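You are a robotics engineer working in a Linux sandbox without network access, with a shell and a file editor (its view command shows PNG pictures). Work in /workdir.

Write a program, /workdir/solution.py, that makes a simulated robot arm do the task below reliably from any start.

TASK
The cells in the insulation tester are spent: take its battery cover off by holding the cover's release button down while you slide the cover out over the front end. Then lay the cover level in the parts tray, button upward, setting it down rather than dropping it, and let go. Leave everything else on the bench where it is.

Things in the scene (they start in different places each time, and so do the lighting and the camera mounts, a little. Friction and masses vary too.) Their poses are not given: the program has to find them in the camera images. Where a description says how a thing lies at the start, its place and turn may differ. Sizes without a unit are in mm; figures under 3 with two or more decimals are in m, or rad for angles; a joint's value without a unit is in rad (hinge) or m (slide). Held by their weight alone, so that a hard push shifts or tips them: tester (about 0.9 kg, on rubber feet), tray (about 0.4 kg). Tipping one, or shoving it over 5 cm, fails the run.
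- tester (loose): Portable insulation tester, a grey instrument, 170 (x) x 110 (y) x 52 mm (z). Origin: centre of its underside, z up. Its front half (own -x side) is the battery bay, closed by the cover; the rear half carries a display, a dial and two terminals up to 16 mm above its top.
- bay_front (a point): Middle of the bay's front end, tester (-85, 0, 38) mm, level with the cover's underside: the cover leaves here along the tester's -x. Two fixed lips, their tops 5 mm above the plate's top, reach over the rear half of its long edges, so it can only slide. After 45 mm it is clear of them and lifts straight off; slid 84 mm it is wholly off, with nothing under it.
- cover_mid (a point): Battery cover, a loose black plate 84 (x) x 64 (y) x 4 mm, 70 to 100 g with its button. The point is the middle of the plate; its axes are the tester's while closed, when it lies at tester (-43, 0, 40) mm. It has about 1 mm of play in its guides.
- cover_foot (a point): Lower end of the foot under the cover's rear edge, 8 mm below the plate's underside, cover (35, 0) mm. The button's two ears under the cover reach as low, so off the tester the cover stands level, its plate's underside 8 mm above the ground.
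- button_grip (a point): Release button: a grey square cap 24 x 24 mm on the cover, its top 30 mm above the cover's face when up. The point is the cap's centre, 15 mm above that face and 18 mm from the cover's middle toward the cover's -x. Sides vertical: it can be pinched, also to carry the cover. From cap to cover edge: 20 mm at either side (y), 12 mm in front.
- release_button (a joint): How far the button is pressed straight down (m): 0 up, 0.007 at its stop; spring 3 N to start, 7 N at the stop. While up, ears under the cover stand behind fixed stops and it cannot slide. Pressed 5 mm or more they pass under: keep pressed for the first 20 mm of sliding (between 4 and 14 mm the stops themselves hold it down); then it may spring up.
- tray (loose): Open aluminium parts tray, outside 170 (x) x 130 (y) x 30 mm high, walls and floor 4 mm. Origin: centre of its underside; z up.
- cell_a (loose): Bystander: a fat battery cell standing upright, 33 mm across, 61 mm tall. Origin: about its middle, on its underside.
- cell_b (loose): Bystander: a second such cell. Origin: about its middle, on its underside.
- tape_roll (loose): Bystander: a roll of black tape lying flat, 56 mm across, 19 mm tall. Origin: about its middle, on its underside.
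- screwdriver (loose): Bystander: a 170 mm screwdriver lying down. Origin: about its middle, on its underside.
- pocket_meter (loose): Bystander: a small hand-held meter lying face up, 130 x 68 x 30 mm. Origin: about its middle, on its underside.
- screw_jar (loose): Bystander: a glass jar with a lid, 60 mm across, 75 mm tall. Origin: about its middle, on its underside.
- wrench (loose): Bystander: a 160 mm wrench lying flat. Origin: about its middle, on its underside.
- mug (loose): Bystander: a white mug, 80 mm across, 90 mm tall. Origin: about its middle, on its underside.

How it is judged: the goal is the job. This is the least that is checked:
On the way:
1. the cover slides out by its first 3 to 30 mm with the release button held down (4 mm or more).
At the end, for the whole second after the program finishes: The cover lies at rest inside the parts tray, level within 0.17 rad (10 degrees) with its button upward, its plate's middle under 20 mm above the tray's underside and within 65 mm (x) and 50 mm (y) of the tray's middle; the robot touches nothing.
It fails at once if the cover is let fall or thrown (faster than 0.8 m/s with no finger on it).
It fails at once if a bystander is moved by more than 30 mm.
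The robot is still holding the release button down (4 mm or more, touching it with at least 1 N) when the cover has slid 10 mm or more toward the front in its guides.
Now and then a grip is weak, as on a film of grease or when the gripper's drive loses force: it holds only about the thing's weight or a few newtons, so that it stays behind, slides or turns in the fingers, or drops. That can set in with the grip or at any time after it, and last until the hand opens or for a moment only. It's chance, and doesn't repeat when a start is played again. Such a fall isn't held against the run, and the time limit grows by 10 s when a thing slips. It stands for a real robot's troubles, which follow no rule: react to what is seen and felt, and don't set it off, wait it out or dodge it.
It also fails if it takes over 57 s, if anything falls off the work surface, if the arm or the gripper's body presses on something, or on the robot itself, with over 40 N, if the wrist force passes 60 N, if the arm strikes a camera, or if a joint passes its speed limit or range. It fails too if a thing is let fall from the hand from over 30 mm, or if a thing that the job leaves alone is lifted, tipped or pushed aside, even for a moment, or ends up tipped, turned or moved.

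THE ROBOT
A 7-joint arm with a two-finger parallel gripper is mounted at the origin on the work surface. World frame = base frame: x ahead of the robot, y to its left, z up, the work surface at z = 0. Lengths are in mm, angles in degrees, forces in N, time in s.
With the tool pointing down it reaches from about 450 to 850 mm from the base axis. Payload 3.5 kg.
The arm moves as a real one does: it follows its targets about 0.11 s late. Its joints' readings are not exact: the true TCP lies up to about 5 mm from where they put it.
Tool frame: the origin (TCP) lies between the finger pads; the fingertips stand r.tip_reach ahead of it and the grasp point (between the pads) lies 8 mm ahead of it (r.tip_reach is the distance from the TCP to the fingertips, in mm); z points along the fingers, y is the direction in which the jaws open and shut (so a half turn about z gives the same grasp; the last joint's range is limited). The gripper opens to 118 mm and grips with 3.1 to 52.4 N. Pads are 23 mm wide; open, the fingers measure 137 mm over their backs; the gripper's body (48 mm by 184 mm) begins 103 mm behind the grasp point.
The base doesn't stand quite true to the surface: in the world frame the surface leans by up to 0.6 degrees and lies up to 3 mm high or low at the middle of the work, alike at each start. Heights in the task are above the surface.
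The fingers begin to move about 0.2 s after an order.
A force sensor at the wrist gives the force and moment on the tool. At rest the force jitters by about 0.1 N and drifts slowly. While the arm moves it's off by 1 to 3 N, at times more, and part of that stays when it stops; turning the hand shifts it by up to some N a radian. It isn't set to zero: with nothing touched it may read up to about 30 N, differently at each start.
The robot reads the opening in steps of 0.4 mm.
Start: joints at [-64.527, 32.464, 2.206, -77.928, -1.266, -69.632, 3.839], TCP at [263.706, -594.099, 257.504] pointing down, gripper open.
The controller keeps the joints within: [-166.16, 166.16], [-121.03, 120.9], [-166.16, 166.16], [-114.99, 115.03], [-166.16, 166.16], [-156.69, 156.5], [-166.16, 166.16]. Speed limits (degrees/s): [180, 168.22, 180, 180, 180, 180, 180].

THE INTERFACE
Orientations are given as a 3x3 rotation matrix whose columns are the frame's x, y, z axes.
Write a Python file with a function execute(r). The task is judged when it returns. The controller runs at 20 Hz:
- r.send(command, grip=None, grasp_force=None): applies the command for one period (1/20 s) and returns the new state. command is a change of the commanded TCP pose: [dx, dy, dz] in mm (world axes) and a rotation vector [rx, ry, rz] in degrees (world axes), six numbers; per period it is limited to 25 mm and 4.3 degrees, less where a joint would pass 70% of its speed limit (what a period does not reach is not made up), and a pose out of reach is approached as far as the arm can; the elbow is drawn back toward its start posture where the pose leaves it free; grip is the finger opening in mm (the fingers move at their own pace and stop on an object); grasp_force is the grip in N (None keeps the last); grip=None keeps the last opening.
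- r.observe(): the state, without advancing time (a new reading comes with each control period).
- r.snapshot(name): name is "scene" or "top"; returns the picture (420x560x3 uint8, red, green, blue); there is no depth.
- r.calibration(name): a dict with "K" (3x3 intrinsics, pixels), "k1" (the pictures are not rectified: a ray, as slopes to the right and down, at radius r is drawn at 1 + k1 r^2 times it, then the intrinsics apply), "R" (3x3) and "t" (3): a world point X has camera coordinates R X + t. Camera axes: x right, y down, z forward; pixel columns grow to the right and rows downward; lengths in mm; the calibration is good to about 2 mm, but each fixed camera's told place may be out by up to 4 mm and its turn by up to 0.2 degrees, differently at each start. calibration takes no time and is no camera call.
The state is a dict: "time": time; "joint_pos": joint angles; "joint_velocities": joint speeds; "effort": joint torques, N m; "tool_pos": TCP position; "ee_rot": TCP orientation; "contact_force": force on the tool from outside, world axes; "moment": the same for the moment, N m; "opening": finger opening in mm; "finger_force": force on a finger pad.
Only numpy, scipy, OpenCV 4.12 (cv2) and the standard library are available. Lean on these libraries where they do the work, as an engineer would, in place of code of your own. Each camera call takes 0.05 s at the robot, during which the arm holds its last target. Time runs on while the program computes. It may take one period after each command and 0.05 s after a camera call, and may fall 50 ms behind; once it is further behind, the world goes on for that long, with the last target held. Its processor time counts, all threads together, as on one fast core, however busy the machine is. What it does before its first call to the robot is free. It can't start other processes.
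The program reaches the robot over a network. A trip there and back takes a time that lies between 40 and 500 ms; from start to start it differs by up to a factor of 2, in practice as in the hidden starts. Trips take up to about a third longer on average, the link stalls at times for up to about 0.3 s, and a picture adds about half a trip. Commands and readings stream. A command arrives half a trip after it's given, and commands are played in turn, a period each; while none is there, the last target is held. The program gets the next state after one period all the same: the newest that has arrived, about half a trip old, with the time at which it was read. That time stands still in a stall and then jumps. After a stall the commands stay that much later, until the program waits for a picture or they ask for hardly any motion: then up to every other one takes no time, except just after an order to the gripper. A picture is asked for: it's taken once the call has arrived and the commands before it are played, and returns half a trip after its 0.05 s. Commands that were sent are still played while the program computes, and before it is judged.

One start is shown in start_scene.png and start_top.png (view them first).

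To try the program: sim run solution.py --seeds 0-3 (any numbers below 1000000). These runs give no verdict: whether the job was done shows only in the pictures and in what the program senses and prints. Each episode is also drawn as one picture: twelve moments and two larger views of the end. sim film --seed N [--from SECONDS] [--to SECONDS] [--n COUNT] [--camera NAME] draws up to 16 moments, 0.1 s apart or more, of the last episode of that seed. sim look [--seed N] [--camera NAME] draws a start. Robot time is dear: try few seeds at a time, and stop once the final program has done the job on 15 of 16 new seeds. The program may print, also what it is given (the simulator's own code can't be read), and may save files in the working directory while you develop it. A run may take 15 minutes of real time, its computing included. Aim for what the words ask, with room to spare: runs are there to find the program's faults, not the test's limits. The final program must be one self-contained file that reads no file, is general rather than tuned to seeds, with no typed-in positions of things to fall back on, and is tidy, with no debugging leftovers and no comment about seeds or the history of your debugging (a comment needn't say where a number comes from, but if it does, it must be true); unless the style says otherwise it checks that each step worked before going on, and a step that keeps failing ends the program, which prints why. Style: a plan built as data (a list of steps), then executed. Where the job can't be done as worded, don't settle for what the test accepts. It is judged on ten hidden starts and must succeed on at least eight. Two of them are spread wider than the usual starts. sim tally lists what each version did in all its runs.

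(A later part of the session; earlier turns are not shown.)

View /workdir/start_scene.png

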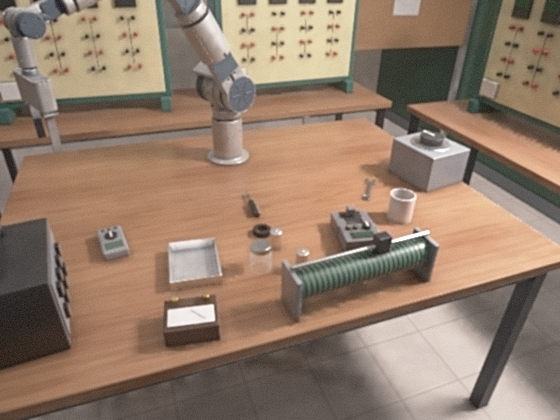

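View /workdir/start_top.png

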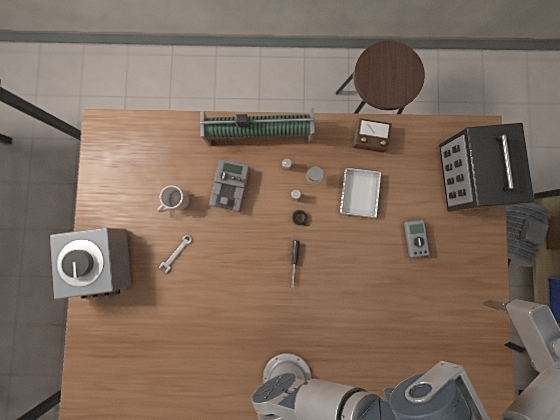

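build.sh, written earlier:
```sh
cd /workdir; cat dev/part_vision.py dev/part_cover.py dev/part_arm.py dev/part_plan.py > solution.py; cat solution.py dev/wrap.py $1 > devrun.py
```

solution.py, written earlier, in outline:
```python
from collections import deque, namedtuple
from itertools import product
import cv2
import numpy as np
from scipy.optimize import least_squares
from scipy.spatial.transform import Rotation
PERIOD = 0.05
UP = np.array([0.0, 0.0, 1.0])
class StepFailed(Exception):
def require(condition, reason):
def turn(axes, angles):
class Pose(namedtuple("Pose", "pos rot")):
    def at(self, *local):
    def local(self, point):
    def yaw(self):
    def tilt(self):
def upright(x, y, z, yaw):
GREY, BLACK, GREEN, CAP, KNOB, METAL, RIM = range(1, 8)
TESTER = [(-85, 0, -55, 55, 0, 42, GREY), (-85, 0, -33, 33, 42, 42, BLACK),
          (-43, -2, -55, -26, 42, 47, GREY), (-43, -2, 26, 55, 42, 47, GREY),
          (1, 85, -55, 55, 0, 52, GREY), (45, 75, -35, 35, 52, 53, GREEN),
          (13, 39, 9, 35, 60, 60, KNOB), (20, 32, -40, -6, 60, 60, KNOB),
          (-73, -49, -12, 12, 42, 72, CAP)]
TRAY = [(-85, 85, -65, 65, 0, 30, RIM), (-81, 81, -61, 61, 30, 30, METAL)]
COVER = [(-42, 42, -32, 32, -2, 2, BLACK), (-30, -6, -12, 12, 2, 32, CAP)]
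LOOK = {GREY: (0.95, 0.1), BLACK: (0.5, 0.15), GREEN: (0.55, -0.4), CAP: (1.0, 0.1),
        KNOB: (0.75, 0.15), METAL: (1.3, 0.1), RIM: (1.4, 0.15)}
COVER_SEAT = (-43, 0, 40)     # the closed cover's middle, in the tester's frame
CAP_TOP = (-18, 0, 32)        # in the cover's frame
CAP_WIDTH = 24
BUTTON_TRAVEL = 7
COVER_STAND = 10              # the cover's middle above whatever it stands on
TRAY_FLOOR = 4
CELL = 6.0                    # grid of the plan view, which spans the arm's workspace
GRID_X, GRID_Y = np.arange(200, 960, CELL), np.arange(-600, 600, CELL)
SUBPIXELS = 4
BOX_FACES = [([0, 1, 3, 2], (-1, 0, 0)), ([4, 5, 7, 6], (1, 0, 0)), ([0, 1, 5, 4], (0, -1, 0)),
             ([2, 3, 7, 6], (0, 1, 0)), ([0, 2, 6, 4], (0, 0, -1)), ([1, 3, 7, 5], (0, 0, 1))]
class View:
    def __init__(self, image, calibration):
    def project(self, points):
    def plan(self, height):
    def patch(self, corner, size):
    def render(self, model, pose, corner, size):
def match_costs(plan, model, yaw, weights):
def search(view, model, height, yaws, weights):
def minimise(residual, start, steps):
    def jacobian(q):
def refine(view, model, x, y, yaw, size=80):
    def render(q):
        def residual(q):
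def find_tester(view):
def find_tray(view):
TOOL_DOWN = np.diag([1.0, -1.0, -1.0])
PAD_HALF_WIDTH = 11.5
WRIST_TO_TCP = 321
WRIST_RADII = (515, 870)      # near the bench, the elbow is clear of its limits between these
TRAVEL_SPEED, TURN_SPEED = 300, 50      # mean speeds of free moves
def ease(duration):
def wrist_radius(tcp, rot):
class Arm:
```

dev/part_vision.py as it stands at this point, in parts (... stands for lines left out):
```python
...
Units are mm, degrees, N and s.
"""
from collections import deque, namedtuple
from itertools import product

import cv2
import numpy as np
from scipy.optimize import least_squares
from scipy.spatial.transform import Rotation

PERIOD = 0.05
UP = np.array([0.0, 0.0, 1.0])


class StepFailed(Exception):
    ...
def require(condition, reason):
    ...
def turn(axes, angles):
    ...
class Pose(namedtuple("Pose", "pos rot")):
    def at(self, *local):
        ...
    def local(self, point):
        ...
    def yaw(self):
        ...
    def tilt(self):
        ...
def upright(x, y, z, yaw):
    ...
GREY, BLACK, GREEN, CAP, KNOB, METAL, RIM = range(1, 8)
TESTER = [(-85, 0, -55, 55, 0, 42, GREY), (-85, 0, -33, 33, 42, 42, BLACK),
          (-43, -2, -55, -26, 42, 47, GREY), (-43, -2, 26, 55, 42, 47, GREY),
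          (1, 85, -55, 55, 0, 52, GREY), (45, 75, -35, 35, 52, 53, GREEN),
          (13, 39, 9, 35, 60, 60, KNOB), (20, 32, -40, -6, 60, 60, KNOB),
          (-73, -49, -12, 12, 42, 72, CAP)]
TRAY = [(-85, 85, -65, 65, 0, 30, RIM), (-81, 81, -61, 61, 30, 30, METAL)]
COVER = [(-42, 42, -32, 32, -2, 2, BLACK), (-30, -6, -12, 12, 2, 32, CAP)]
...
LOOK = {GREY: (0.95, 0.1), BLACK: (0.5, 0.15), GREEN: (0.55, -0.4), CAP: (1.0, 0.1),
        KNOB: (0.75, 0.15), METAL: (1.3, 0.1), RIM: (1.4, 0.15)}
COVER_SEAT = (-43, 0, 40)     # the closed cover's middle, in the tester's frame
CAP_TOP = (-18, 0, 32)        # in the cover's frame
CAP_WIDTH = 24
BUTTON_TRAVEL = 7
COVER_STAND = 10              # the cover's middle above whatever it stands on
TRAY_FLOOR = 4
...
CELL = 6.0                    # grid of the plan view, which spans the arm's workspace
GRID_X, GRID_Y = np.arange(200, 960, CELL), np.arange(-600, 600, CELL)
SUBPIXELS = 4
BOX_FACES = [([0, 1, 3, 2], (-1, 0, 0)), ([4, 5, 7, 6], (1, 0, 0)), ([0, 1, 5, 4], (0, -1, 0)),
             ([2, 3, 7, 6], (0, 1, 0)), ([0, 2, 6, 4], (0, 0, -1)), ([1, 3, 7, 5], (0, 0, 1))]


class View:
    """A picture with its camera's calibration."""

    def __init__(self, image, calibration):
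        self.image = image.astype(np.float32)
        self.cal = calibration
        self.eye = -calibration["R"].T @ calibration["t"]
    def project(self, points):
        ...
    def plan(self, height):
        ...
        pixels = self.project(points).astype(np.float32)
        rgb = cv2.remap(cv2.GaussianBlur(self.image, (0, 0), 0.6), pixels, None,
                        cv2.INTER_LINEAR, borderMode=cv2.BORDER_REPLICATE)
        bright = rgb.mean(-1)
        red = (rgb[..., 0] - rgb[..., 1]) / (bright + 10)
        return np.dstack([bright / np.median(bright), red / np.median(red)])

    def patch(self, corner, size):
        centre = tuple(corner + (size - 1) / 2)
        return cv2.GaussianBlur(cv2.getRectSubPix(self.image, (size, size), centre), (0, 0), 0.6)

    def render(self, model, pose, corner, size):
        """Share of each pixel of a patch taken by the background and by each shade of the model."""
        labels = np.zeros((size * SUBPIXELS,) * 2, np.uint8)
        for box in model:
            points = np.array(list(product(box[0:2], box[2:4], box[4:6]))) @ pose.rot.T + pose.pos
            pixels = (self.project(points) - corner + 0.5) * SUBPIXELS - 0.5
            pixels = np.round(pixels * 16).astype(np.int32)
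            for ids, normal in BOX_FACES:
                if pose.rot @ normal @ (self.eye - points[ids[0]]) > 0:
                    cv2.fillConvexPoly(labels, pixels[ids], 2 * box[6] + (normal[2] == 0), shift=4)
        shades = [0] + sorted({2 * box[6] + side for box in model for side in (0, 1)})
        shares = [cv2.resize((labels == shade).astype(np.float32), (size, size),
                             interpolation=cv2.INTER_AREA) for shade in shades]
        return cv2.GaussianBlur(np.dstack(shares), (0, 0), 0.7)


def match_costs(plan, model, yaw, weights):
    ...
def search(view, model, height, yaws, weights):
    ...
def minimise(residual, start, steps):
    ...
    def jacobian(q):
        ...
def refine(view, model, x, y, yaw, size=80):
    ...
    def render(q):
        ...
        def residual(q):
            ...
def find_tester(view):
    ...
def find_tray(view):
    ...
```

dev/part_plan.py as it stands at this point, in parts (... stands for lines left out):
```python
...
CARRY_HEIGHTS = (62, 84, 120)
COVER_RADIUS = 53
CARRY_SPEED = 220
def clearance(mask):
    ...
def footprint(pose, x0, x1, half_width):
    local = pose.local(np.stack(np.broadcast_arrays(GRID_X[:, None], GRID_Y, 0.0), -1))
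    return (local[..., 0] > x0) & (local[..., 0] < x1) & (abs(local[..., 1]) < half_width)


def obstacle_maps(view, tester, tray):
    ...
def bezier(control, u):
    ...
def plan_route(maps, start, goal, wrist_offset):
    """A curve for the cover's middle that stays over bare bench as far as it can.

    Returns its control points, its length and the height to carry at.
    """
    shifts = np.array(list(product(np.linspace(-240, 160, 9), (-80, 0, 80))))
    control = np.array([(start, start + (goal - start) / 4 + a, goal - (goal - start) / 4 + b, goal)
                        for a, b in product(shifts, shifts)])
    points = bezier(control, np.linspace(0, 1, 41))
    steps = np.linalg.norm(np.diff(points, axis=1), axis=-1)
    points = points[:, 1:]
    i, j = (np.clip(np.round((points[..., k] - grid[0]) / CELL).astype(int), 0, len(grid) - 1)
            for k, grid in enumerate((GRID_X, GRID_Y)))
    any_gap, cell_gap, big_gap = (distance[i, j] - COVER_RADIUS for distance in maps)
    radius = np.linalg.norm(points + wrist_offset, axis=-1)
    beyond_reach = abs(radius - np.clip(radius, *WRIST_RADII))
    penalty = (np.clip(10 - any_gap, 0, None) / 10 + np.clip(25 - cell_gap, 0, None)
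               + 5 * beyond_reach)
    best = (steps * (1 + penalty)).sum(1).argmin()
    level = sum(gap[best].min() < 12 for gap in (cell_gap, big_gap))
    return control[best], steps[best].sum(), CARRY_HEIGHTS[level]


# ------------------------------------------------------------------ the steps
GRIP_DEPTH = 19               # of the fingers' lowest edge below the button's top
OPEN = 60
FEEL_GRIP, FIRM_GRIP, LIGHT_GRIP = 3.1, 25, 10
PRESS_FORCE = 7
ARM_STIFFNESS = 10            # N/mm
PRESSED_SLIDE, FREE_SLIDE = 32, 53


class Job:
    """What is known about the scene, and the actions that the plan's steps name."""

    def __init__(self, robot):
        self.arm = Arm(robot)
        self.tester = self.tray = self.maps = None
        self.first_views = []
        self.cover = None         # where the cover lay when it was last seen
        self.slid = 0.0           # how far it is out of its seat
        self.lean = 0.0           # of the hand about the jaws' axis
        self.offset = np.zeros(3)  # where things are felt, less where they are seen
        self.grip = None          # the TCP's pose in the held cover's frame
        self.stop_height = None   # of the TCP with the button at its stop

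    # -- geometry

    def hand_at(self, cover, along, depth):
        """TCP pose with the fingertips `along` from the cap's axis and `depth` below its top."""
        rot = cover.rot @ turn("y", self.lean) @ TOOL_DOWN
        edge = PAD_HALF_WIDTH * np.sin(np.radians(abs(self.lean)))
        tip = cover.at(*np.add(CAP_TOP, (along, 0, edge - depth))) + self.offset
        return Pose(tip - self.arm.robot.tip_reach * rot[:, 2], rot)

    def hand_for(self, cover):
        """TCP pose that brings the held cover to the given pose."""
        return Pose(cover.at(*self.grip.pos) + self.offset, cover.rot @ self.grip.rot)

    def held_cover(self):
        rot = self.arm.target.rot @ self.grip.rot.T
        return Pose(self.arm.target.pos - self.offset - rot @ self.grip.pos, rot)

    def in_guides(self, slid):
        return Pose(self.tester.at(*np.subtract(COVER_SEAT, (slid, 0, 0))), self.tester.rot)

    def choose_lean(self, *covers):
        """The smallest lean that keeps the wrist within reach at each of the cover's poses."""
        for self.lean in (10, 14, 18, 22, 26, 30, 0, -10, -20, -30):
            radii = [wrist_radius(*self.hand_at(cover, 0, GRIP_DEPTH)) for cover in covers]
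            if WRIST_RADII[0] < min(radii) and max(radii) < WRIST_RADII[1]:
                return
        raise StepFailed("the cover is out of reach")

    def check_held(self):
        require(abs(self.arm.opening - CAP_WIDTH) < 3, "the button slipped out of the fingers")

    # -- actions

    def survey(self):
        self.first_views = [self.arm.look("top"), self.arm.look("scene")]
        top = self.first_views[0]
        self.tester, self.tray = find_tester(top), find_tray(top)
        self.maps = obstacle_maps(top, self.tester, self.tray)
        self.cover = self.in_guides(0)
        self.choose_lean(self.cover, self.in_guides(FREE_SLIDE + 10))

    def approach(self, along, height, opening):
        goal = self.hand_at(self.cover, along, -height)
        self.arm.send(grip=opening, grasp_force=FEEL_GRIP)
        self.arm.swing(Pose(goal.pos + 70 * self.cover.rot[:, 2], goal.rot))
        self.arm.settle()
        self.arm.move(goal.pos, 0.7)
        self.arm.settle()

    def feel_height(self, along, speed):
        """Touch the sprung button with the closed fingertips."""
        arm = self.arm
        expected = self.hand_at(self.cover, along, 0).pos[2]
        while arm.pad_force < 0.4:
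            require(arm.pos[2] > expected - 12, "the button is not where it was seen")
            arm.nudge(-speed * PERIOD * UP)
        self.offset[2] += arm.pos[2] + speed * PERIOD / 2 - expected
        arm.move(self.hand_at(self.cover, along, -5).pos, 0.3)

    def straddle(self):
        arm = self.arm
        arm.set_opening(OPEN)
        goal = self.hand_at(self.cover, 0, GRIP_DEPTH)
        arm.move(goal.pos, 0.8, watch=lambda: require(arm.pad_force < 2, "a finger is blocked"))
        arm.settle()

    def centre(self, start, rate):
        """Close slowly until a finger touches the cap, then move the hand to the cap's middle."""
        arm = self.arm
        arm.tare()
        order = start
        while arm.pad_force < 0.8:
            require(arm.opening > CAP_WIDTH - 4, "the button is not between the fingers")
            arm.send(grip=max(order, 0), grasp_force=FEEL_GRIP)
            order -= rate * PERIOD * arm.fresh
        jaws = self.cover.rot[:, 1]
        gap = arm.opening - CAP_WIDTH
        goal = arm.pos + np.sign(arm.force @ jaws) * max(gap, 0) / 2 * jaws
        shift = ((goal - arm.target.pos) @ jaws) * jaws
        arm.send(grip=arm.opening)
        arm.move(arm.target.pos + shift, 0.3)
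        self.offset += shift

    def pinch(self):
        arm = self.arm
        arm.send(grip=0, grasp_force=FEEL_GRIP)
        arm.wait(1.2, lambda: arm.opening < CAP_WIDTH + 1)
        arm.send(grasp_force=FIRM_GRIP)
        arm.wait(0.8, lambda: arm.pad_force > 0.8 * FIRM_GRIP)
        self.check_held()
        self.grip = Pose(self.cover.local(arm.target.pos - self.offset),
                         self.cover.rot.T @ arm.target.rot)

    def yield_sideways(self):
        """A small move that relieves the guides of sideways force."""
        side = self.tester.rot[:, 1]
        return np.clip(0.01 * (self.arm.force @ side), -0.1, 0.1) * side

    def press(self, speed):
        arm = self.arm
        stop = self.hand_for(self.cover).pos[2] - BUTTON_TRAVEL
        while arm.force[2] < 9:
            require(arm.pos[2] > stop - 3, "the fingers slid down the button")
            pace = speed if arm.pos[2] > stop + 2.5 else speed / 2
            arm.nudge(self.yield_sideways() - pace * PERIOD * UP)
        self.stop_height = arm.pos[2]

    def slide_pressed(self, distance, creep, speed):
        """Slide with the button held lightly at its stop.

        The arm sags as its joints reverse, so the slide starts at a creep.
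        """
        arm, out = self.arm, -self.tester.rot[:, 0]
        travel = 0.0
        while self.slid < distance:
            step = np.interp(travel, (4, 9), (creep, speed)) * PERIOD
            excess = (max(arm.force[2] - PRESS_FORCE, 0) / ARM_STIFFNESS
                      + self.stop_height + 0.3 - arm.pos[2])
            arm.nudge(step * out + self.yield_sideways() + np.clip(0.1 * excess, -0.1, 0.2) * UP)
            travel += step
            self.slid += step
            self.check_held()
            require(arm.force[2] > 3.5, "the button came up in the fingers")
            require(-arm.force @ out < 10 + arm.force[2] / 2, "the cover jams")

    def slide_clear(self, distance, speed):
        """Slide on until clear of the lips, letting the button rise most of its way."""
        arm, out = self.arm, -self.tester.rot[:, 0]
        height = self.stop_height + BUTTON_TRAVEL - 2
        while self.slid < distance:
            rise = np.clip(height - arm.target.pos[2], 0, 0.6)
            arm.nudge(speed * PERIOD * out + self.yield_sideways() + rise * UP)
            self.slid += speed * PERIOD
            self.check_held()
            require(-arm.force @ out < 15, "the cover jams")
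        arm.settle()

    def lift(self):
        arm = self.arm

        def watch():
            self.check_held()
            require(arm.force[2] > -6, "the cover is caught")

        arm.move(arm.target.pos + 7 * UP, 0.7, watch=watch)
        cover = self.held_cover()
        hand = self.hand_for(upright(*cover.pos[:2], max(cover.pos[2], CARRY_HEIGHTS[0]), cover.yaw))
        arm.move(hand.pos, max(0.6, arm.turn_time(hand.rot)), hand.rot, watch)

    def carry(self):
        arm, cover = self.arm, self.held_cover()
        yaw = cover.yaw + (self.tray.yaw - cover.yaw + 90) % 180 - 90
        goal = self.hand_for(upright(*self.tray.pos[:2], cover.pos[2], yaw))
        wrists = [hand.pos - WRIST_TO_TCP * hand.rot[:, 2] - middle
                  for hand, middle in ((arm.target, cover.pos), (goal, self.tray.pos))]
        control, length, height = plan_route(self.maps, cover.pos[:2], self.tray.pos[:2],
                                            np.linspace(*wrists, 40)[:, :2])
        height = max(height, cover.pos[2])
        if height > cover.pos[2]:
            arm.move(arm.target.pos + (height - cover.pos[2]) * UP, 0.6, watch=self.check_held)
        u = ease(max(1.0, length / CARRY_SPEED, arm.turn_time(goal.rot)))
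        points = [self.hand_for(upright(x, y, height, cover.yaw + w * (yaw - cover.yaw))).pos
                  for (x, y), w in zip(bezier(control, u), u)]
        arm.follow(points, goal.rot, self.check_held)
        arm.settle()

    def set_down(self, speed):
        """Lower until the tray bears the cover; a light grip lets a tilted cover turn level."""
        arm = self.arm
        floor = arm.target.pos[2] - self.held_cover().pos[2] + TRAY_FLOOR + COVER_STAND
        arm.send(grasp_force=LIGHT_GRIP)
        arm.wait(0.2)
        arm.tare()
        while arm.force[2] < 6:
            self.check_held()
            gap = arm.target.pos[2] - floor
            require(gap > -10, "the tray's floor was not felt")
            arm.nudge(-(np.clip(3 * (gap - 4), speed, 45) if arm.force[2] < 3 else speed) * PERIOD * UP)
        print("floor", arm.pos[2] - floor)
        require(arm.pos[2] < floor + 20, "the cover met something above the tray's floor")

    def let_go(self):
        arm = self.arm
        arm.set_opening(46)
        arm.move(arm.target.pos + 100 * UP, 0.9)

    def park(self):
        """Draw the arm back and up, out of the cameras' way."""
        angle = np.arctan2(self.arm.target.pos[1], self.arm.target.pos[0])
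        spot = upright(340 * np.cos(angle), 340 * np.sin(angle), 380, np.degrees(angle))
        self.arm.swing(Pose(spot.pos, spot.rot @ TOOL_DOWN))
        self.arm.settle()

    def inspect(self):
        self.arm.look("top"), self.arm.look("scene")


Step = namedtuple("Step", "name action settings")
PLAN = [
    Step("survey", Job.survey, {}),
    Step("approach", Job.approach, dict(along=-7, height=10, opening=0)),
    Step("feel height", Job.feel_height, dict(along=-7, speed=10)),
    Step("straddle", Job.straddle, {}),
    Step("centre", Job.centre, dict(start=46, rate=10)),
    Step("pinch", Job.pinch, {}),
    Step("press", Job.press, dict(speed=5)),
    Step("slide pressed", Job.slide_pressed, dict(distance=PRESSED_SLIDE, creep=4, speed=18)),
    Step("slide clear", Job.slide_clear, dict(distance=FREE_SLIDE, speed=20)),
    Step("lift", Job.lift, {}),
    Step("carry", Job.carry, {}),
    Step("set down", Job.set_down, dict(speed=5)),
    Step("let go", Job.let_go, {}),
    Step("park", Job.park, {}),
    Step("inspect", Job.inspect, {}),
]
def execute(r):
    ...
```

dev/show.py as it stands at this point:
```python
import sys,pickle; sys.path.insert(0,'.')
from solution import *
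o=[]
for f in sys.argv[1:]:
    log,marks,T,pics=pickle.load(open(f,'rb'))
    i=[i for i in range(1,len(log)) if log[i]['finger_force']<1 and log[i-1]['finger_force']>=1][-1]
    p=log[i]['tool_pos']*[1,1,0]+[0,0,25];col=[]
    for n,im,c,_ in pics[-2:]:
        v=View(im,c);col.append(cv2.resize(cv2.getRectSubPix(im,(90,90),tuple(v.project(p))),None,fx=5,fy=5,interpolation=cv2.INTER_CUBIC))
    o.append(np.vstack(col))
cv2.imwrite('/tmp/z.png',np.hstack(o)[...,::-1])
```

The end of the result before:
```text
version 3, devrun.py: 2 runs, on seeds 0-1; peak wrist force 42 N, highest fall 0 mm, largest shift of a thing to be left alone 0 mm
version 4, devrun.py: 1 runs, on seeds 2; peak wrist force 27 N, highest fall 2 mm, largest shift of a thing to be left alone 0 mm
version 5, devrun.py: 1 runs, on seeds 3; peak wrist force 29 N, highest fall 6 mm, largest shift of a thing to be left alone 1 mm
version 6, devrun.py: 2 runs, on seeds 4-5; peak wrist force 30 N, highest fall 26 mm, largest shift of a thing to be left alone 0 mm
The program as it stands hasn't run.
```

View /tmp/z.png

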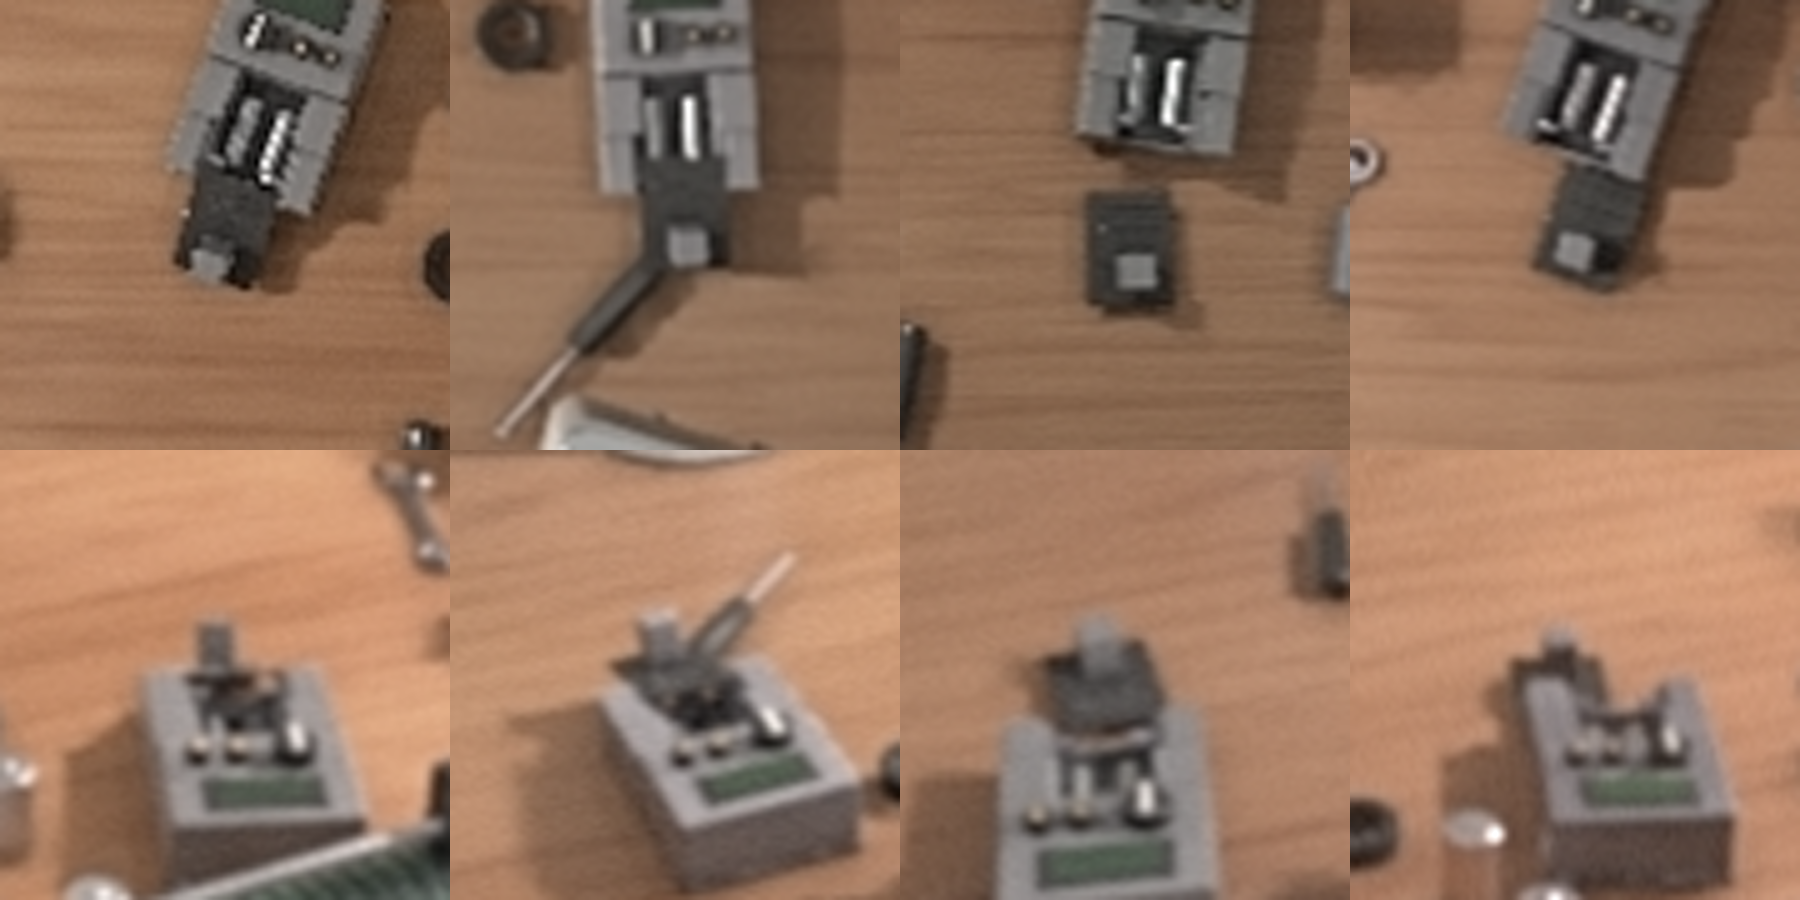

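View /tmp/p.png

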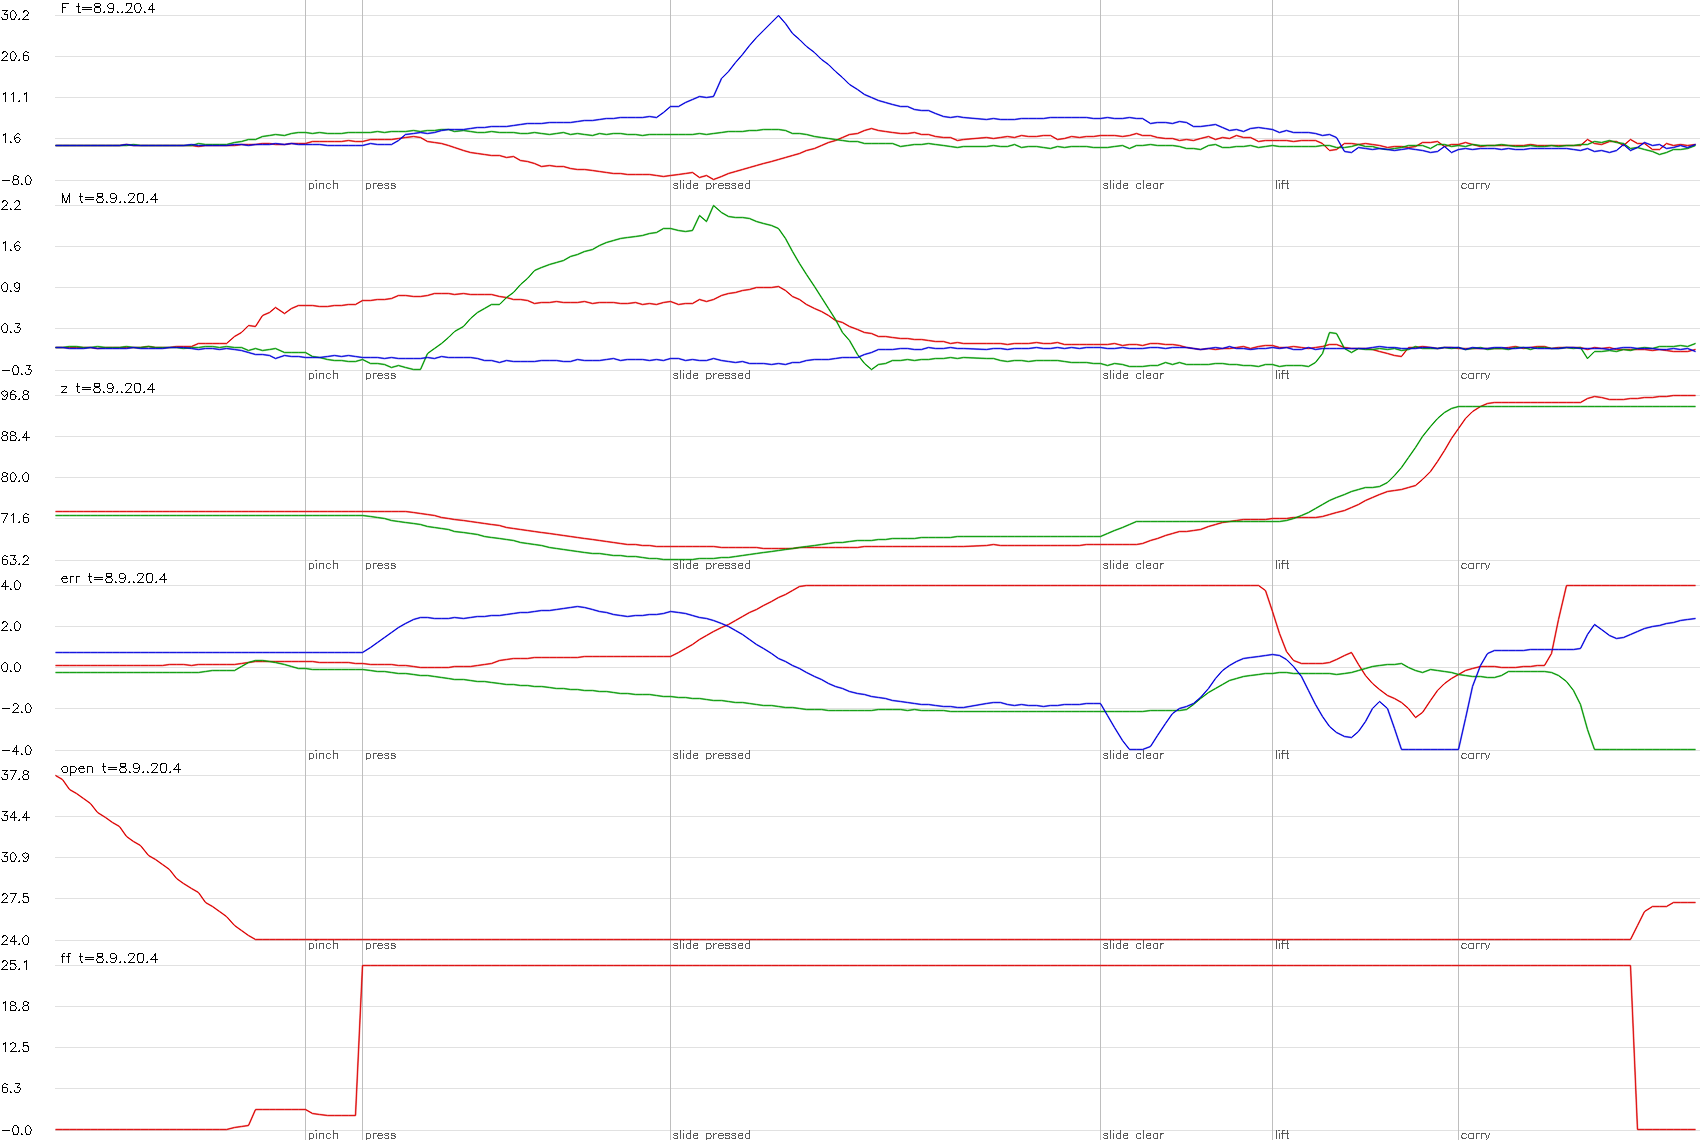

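```bash
cd /workdir; python3 - <<'E'
p='dev/part_vision.py';s=open(p).read()
s=s.replace("import least_squares","import differential_evolution, least_squares")
a=s.index('    def plan(');b=s.index('    def patch(')
s=s[:a]+'''    def looks(self):
        """(brightness, redness) of each pixel, relative to the bench."""
        rgb = cv2.GaussianBlur(self.image, (0, 0), 0.6)
        bright = rgb.mean(-1)
        looks = np.dstack([bright, (rgb[..., 0] - rgb[..., 1]) / (bright + 10)])
        return looks / np.median(self.sample(looks, grid_points(0)), axis=(0, 1))

    def sample(self, picture, points):
        """Values of a picture at a two-dimensional array of world points."""
        return cv2.remap(picture, self.project(points).astype(np.float32), None,
                         cv2.INTER_LINEAR, borderMode=cv2.BORDER_REPLICATE)

    def plan(self, height):
        return self.sample(self.looks(), grid_points(height))

'''+s[b:]
s=s.replace('''class View:''','''def grid_points(height):
    return np.stack(np.broadcast_arrays(GRID_X[:, None], GRID_Y, float(height)), -1)


def corners(box, pose):
    return np.array(list(product(box[0:2], box[2:4], box[4:6]))) @ pose.rot.T + pose.pos


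class View:''')
s=s.replace("points = np.array(list(product(box[0:2], box[2:4], box[4:6]))) @ pose.rot.T + pose.pos","points = corners(box, pose)")
open(p,'w').write(s)
p='dev/part_plan.py';s=open(p).read()
s=s.replace("np.stack(np.broadcast_arrays(GRID_X[:, None], GRID_Y, 0.0), -1)","grid_points(0)")
open(p,'w').write(s)
E
cat > dev/part_cover.py <<'E'
def cover_samples(pitch=4):
    """Points on the plate's face and on the cap, their normals, and which are on the cap."""
    def sheet(*ranges):
        axes = [np.arange(a + pitch / 2, b, pitch) if b > a else [a] for a, b in ranges]
        return np.array(list(product(*axes)), float)

    sheets = [(sheet((-42, 42), (-32, 32), (2, 2)), UP), (sheet((-30, -6), (-12, 12), (32, 32)), UP)]
    for side in (-1, 1):
        sheets.append((sheet((12 * side - 18,) * 2, (-12, 12), (4, 32)), (side, 0, 0)))
        sheets.append((sheet((-30, -6), (12 * side,) * 2, (4, 32)), (0, side, 0)))
    points = np.vstack([points for points, _ in sheets])
    normals = np.vstack([np.broadcast_to(normal, points.shape) for points, normal in sheets])
    return points, normals, points[:, 2] > 2


class CoverEvidence:
    """How much better the cover explains one camera's picture than its first picture does."""
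    POINTS, NORMALS, ON_CAP = cover_samples()

    def __init__(self, view, first, shift, unknown, unknown_misfit):
        """shift is this camera's position error; unknown are the corners of a changed region."""
        self.view, self.shift = view, shift
        now, before = view.looks(), first.looks()

        def misfit(dark, light, red):
            off = np.log(now[..., 0] / np.clip(now[..., 0], dark, light))
            return np.minimum((off / 0.25) ** 2 + ((now[..., 1] - red) / 0.45) ** 2, 1)

        unchanged = misfit(0.6 * before[..., 0], 1.15 * before[..., 0], before[..., 1])
        outline = cv2.convexHull(np.round(view.project(unknown + shift)).astype(np.int32))
        cv2.fillConvexPoly(unchanged, outline, unknown_misfit)
        self.gains = np.dstack([unchanged - misfit(0.2, 0.55, 0.2),
                                unchanged - misfit(0.75, 1.25, 0.1)]).astype(np.float32)

    def score(self, positions, rotations):
        """Evidence for each of several poses, summed over the surface that the camera sees."""
        eye = np.einsum("nij,ni->nj", rotations, self.view.eye - positions)
        eye /= np.linalg.norm(eye, axis=1, keepdims=True)
        slope = eye[:, None, :2] / np.maximum(eye[:, None, 2:], 0.01) + 1e-9
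        a, b = ((edge - self.POINTS[:, :2]) / slope for edge in ((-30, -12), (-6, 12)))
        behind_cap = (np.maximum(np.minimum(a, b).max(-1), 0)
                      < np.minimum(np.maximum(a, b).min(-1), 30)) & ~self.ON_CAP
        area = np.maximum(eye @ self.NORMALS.T, 0) * ~behind_cap
        points = self.POINTS @ rotations.transpose(0, 2, 1) + (positions + self.shift)[:, None]
        gains = self.view.sample(self.gains, points)
        return (area * np.where(self.ON_CAP, gains[..., 1], gains[..., 0])).sum(1)


E
sh dev/build.sh
cat > dev/t3.py <<'E'
import sys,time,pickle,glob; sys.path.insert(0,'.')
from solution import *
np.set_printoptions(suppress=True,precision=1,linewidth=170)
o=[]
for f in sorted(glob.glob('data/r_*')):
    log,marks,T,pics=pickle.load(open(f,'rb'))
    V=[View(im,c) for n,im,c,_ in pics[:2]+pics[-2:]]
    te=find_tester(V[0]);t2=refine(V[1],TESTER,*te.pos[:2],te.yaw);print(f,t2.pos-te.pos,round(t2.yaw-te.yaw,2))
    bay=corners((-85,0,-33,33,40,72),te)
    E=[CoverEvidence(V[2],V[0],0*UP,bay,.3),CoverEvidence(V[3],V[1],t2.pos-te.pos,bay,.3)]
    g=cv2.blur(V[2].sample(E[0].gains[...,0].copy(),grid_points(30)),(11,11));i,j=np.unravel_index(g.argmax(),g.shape);x,y=GRID_X[i],GRID_Y[j]
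    def poses(q): return q[:3].T,turn('ZYX',q[3:].T)
    t=time.process_time()
    r=differential_evolution(lambda q:-sum(e.score(*poses(q)) for e in E),[(x-40,x+40),(y-40,y+40),(5,65),(-180,180),(-50,50),(-50,50)],popsize=15,maxiter=60,tol=0,vectorized=True,updating='deferred',polish=False,rng=0)
    P=Pose(r.x[:3],turn('ZYX',r.x[3:]));print('   ',r.x,te.local(P.pos),round(r.fun),round(time.process_time()-t,2))
    col=[]
    for v,e in zip(V[2:],E):
        c=np.round(v.project(P.pos)-30)
        a=cv2.resize(v.patch(c,60).astype('u1'),None,fx=4,fy=4,interpolation=cv2.INTER_CUBIC)
        for b in COVER:
            p=((v.project(corners(b,P)+e.shift)-c+.5)*4).astype('i4')
            cv2.polylines(a,[p[[1,3,7,5]]],True,(0,255,0))
        G=cv2.getRectSubPix(np.dstack([e.gains,0*e.gains[...,0]]),(60,60),tuple(c+29.5))
        col+=[a,cv2.resize((G*127+128).astype('u1'),None,fx=4,fy=4,interpolation=0)]
    o.append(np.vstack(col))
cv2.imwrite('/tmp/z.png',np.hstack(o)[...,::-1])
E
OMP_NUM_THREADS=1 python3 dev/t3.py; python3 -c "import scipy;print(scipy.__version__)"
python3 - <<'E'
import pickle,glob,numpy as np
for f in sorted(glob.glob('/workdir/data/r_*')):
    log,marks,T,pics=pickle.load(open(f,'rb'));m={n:i for i,n in marks}
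    a,b=m['slide pressed'],m['slide clear']
    print([round(log[i]['tool_pos'][2]-log[i]['cmd'][2],1) for i in (m['press'],a,b-1)])
E
```

View /tmp/z.png

```text
data/r_19360_528_-125.pkl [ 9.7 -6.9  0. ] -2.75
    [505.4 309.5  39.1 -79.9 -48.1 -10.8] [132.7 415.3  39.1] -58 1.82
data/r_19367_528_143.pkl [-11.9   1.8   0. ] -0.3
    [ 638.1 -104.6    7.3   10.3    4.     4. ] [ 194.7 -188.1    7.3] -324 2.32
data/r_19686_686_156.pkl [-4.   0.5  0. ] -0.73
    [579.4 192.1  12.5 -25.4 -38.2  -2.9] [-113.    -1.2   12.5] -169 1.73
data/r_19713_538_-118.pkl [5.9 0.1 0. ] -0.42
    [ 437.6 -127.2   38.8    7.   -23.6  -11. ] [-101.5   -2.    38.8] -170 1.87
data/r_19752_666_-239.pkl [ 4.7 -4.   0. ] 0.46
    [ 508.1 -210.1    9.1   -2.4   -0.5    4.2] [-161.3    1.7    9.1] -258 1.62
data/r_19753_599_169.pkl [-1.7  0.8  0. ] -0.64
    [472.1 180.9   5.  -24.7 -31.1  -7.7] [-123.9  -31.7    5. ] -200 2.02
1.16.1
[np.float64(0.6), np.float64(1.8), np.float64(-0.7)]
[np.float64(2.4), np.float64(3.5), np.float64(-0.3)]
[np.float64(1.0), np.float64(2.3), np.float64(-2.0)]
[np.float64(1.2), np.float64(1.5), np.float64(-2.4)]
[np.float64(1.0), np.float64(2.7), np.float64(-1.7)]
[np.float64(0.9), np.float64(2.3), np.float64(-1.7)]
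```

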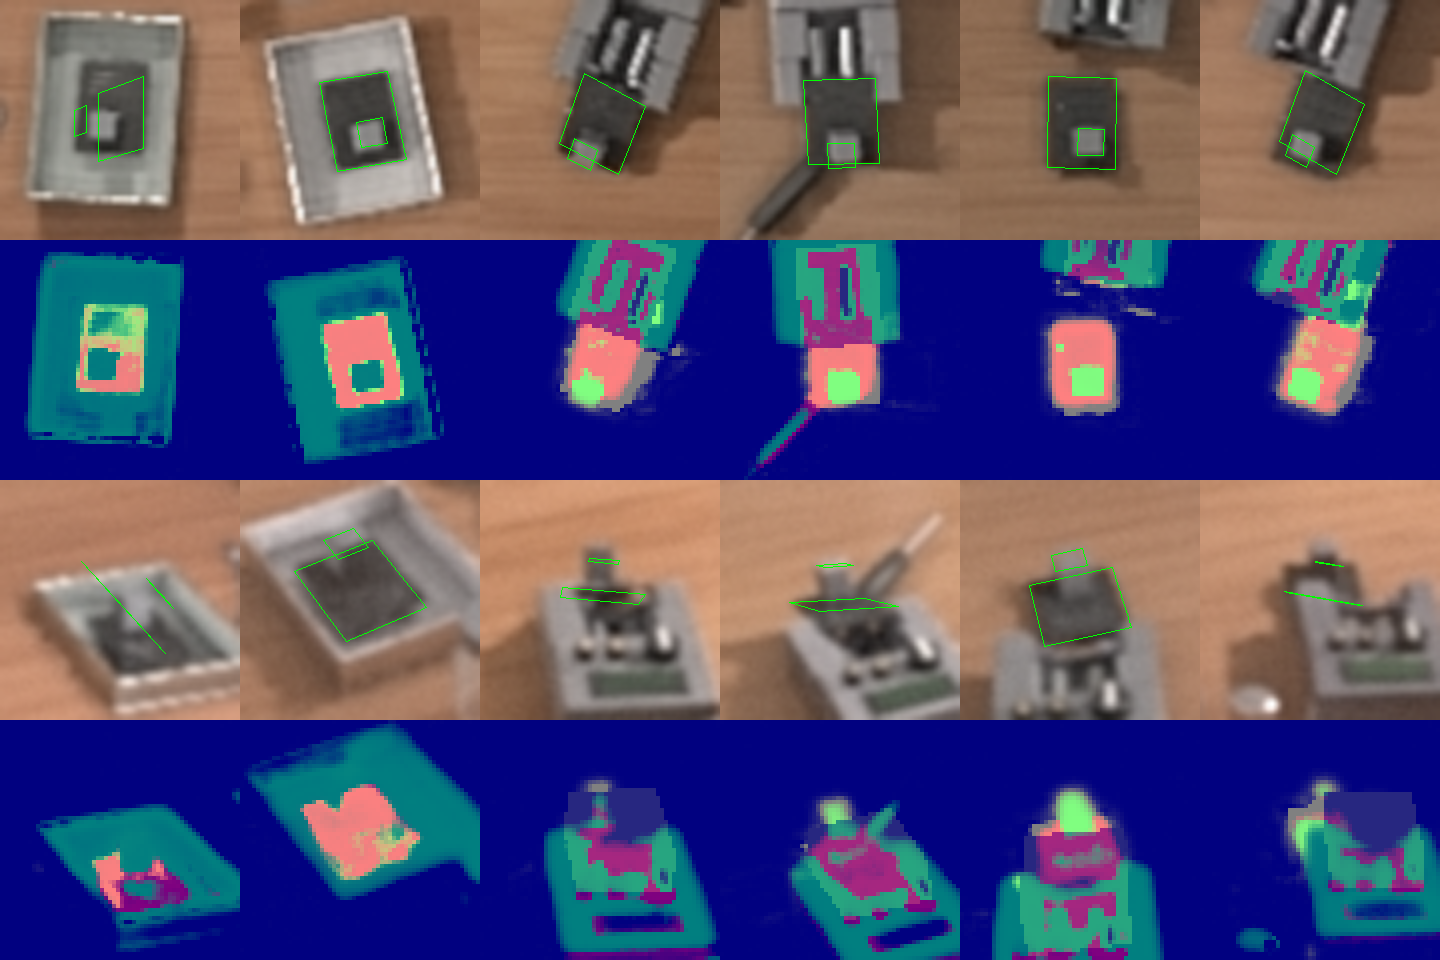

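```bash
cd /workdir; cat > dev/part_cover.py <<'E'
def cover_samples(pitch=4):
    """Points on the cover, their normals, and their part: 0 plate, 1 cap's top, 2 cap's sides."""
    def sheet(*ranges):
        axes = [np.arange(a + pitch / 2, b, pitch) if b > a else [a] for a, b in ranges]
        return np.array(list(product(*axes)), float)

    sheets = [(sheet((-42, 42), (-32, 32), (2, 2)), UP, 0),
              (sheet((-30, -6), (-12, 12), (32, 32)), UP, 1)]
    for side in (-1, 1):
        sheets.append((sheet((12 * side - 18,) * 2, (-12, 12), (4, 32)), (side, 0, 0), 2))
        sheets.append((sheet((-30, -6), (12 * side,) * 2, (4, 32)), (0, side, 0), 2))
    return [np.concatenate(column) for column in zip(*(
        (points, np.tile(normal, (len(points), 1)), np.full(len(points), part))
        for points, normal, part in sheets))]


def ramp(value, zero, one):
    return np.clip((value - zero) / (one - zero), 0, 1)


class CoverEvidence:
    """Pixel by pixel, how much better the cover explains a picture than the first picture does."""
    POINTS, NORMALS, PARTS = cover_samples()

    def __init__(self, view, first, seat, shift=0 * UP):
        """seat is the cover's pose in the first picture; shift is the camera's position error."""
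        self.view, self.shift = view, shift
        now, before = view.looks(), first.looks()
        self.bright = now[..., 0]
        self.grey = ramp(now[..., 1], 0.8, 0.4)
        ratio = self.bright / before[..., 0]      # a shadow alone is no change
        self.changed = np.maximum.reduce([ramp(ratio, 0.8, 0.6), ramp(ratio, 1.2, 1.5),
                                          ramp(abs(now[..., 1] - before[..., 1]), 0.25, 0.6)])
        for box in COVER:
            outline = view.project(corners(box, seat) + shift).round().astype(np.int32)
            cv2.fillConvexPoly(self.changed, cv2.convexHull(outline), 0.5)
        self.gains = None

    def score(self, positions, rotations):
        """Evidence for each of several poses, summed over the surface that the camera sees."""
        eye = np.einsum("nij,ni->nj", rotations, self.view.eye - positions)
        eye /= np.linalg.norm(eye, axis=1, keepdims=True)
        enter, leave = 0, 30
        for axis, edges in enumerate(((-30, -6), (-12, 12))):
            slope = (eye[:, axis] / np.maximum(eye[:, 2], 0.01) + 1e-9)[:, None]
            a, b = ((edge - self.POINTS[:, axis]) / slope for edge in edges)
            enter, leave = np.maximum(enter, np.minimum(a, b)), np.minimum(leave, np.maximum(a, b))
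        behind_cap = (enter < leave) & (self.PARTS == 0)
        area = np.maximum(eye @ self.NORMALS.T, 0) * ~behind_cap
        points = self.POINTS @ rotations.transpose(0, 2, 1) + (positions + self.shift)[:, None]
        gains = self.view.sample(self.gains, points)[:, np.arange(len(self.PARTS)), self.PARTS]
        return (area * gains).sum(1)


UNDERSIDE = np.array([(x, y, -2) for x in range(-42, 43, 7) for y in (-31, 0, 31)]
                     + [(35, 0, -COVER_STAND), (-18, -20, -COVER_STAND), (-18, 20, -COVER_STAND)])


def resting_height(xy, rotations, tester, tray):
    """Height at which each of several covers would touch the bench, the tray or the tester."""
    points = UNDERSIDE @ rotations.transpose(0, 2, 1)
    points[..., :2] += xy[:, None]
    x, y, _ = abs(tray.local(points)).transpose(2, 0, 1)
    ground = np.select([(x < 80) & (y < 60), (x < 87) & (y < 67)], [TRAY_FLOOR, 30], 0)
    x, y, _ = abs(tester.local(points)).transpose(2, 0, 1)
    ground = np.where((x < 84) & (y < 54), np.where(y < 26, 24, 38), ground)
    return (ground - points[..., 2]).max(1)


def find_cover(views, first_views, tester, tray):
    """The cover's pose, wherever it lies button side up, from the top and the side view."""
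    seat = Pose(tester.at(*COVER_SEAT), tester.rot)
    shift = refine(first_views[1], TESTER, *tester.pos[:2], tester.yaw).pos - tester.pos
    top = CoverEvidence(views[0], first_views[0], seat)
    side = CoverEvidence(views[1], first_views[1], seat, shift)

    # The plate is the largest patch that has turned dark grey; the cap is lighter than it.
    patch = top.view.sample(top.changed * top.grey * (top.bright < 0.8), grid_points(30))
    i, j = np.unravel_index(cv2.blur(patch, (11, 11)).argmax(), patch.shape)
    near = np.s_[max(i - 5, 0):i + 6, max(j - 5, 0):j + 6]
    black = np.median(top.view.sample(top.bright, grid_points(30))[near])
    light = ramp(top.bright / black, 1.25, 1.6)
    top.gains = np.dstack([top.grey * share * (1 + top.changed) - 1
                           for share in (1 - light, light, 1)]).astype(np.float32)
    # From the side the plate may be hidden, so not seeing it counts for nothing.
    outline = side.grey * (1 + side.changed) - 1
    side.gains = np.dstack([np.maximum(outline, 0), outline, outline]).astype(np.float32)

    def poses(q):
        x, y, above, *angles = q.reshape(6, -1)
        rotations = turn("ZYX", np.transpose(angles))
        z = resting_height(np.c_[x, y], rotations, tester, tray) + above
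        return np.c_[x, y, z], rotations

    def cost(q):
        positions, rotations = poses(q)
        return 0.5 * abs(q[2]) - top.score(positions, rotations) - side.score(positions, rotations)

    x, y = GRID_X[i], GRID_Y[j]
    bounds = [(x - 35, x + 35), (y - 35, y + 35), (-6, 24), (-180, 180), (-45, 45), (-45, 45)]
    fit = differential_evolution(cost, bounds, popsize=15, maxiter=60, tol=0, polish=False,
                                 vectorized=True, updating="deferred", rng=0)
    positions, rotations = poses(fit.x)
    find_cover.dbg = (top, side, fit)
    return Pose(positions[0], rotations[0])


E
sh dev/build.sh
cat > dev/t3.py <<'E'
import sys,time,pickle,glob; sys.path.insert(0,'.')
from solution import *
import solution as S
np.set_printoptions(suppress=True,precision=1,linewidth=170)
o=[];ev=[];fits=[]
_i=CoverEvidence.__init__
def init(s,*a): _i(s,*a);ev.append(s)
CoverEvidence.__init__=init
_d=S.differential_evolution
def de(*a,**k): fits.append(_d(*a,**k));return fits[-1]
S.differential_evolution=de
for f in sys.argv[1:] or sorted(glob.glob('data/r_*')):
  log,marks,T,pics=pickle.load(open(f,'rb'))
  A=[View(im,c) for n,im,c,_ in pics];te=find_tester(A[0]);tr=find_tray(A[0])
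  for k in range(2,len(A),2):
    V=A[k:k+2];t=time.process_time()
    try: P=find_cover(V,A[:2],te,tr)
    except StepFailed as e: print(f,e);continue
    E=ev[-2:];r=fits[-1]
    print(f,r.x[2:],'te',te.local(P.pos),'tr',tr.local(P.pos),round(P.tilt),round(r.fun),round(time.process_time()-t,2))
    col=[]
    for v,e in zip(V,E):
        c=np.round(v.project(P.pos)-25)
        a=cv2.resize(v.patch(c,50).astype('u1'),None,fx=4,fy=4,interpolation=cv2.INTER_CUBIC)
        for b in COVER:
            p=((v.project(corners(b,P)+e.shift)-c+.5)*4).astype('i4')
            cv2.polylines(a,[p[[1,3,7,5]]],True,(0,255,0))
        G=cv2.getRectSubPix(e.gains,(50,50),tuple(c+24.5))
        col+=[a,cv2.resize((G*127+128).astype('u1'),None,fx=4,fy=4,interpolation=0)]
    o.append(np.vstack(col))
while len(o)>10 and len(o)%10:o.append(0*o[0])
cv2.imwrite('/tmp/z.png',np.vstack([np.hstack(o[i:i+10]) for i in range(0,len(o),10)])[...,::-1])
E
OMP_NUM_THREADS=1 python3 dev/t3.py
```

View /tmp/z.png

```text
data/r_19360_528_-125.pkl [-5.9 -2.8  6.1  2.6] te [148.3 426.   11.8] tr [-0.3 -1.1 11.8] 7 -391 2.2
data/r_19367_528_143.pkl [  0.  -14.4  16.4   3.3] te [-278.3 -190.6   19.5] tr [-404.3  248.1   19.5] 17 -213 1.35
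data/r_19686_686_156.pkl [ -5.9 165.2 -40.6 -41.9] te [-103.    -5.6   46.6] tr [-174.9  265.9   46.6] 56 -193 1.27
data/r_19713_538_-118.pkl [ 18.  -10.3  17.6  -9.2] te [-364.7  103.3   38. ] tr [-369.  -294.5   38. ] 20 -254 1.64
data/r_19752_666_-239.pkl [-6.  -2.5  4.3  3.3] te [-161.4    0.9    6.6] tr [  96.6 -542.4    6.6] 5 -376 1.72
data/r_19753_599_169.pkl [ -5.9 -18.   -4.9  -6.9] te [-126.5  -30.9    7.9] tr [-191.3  286.1    7.9] 8 -281 1.24
```

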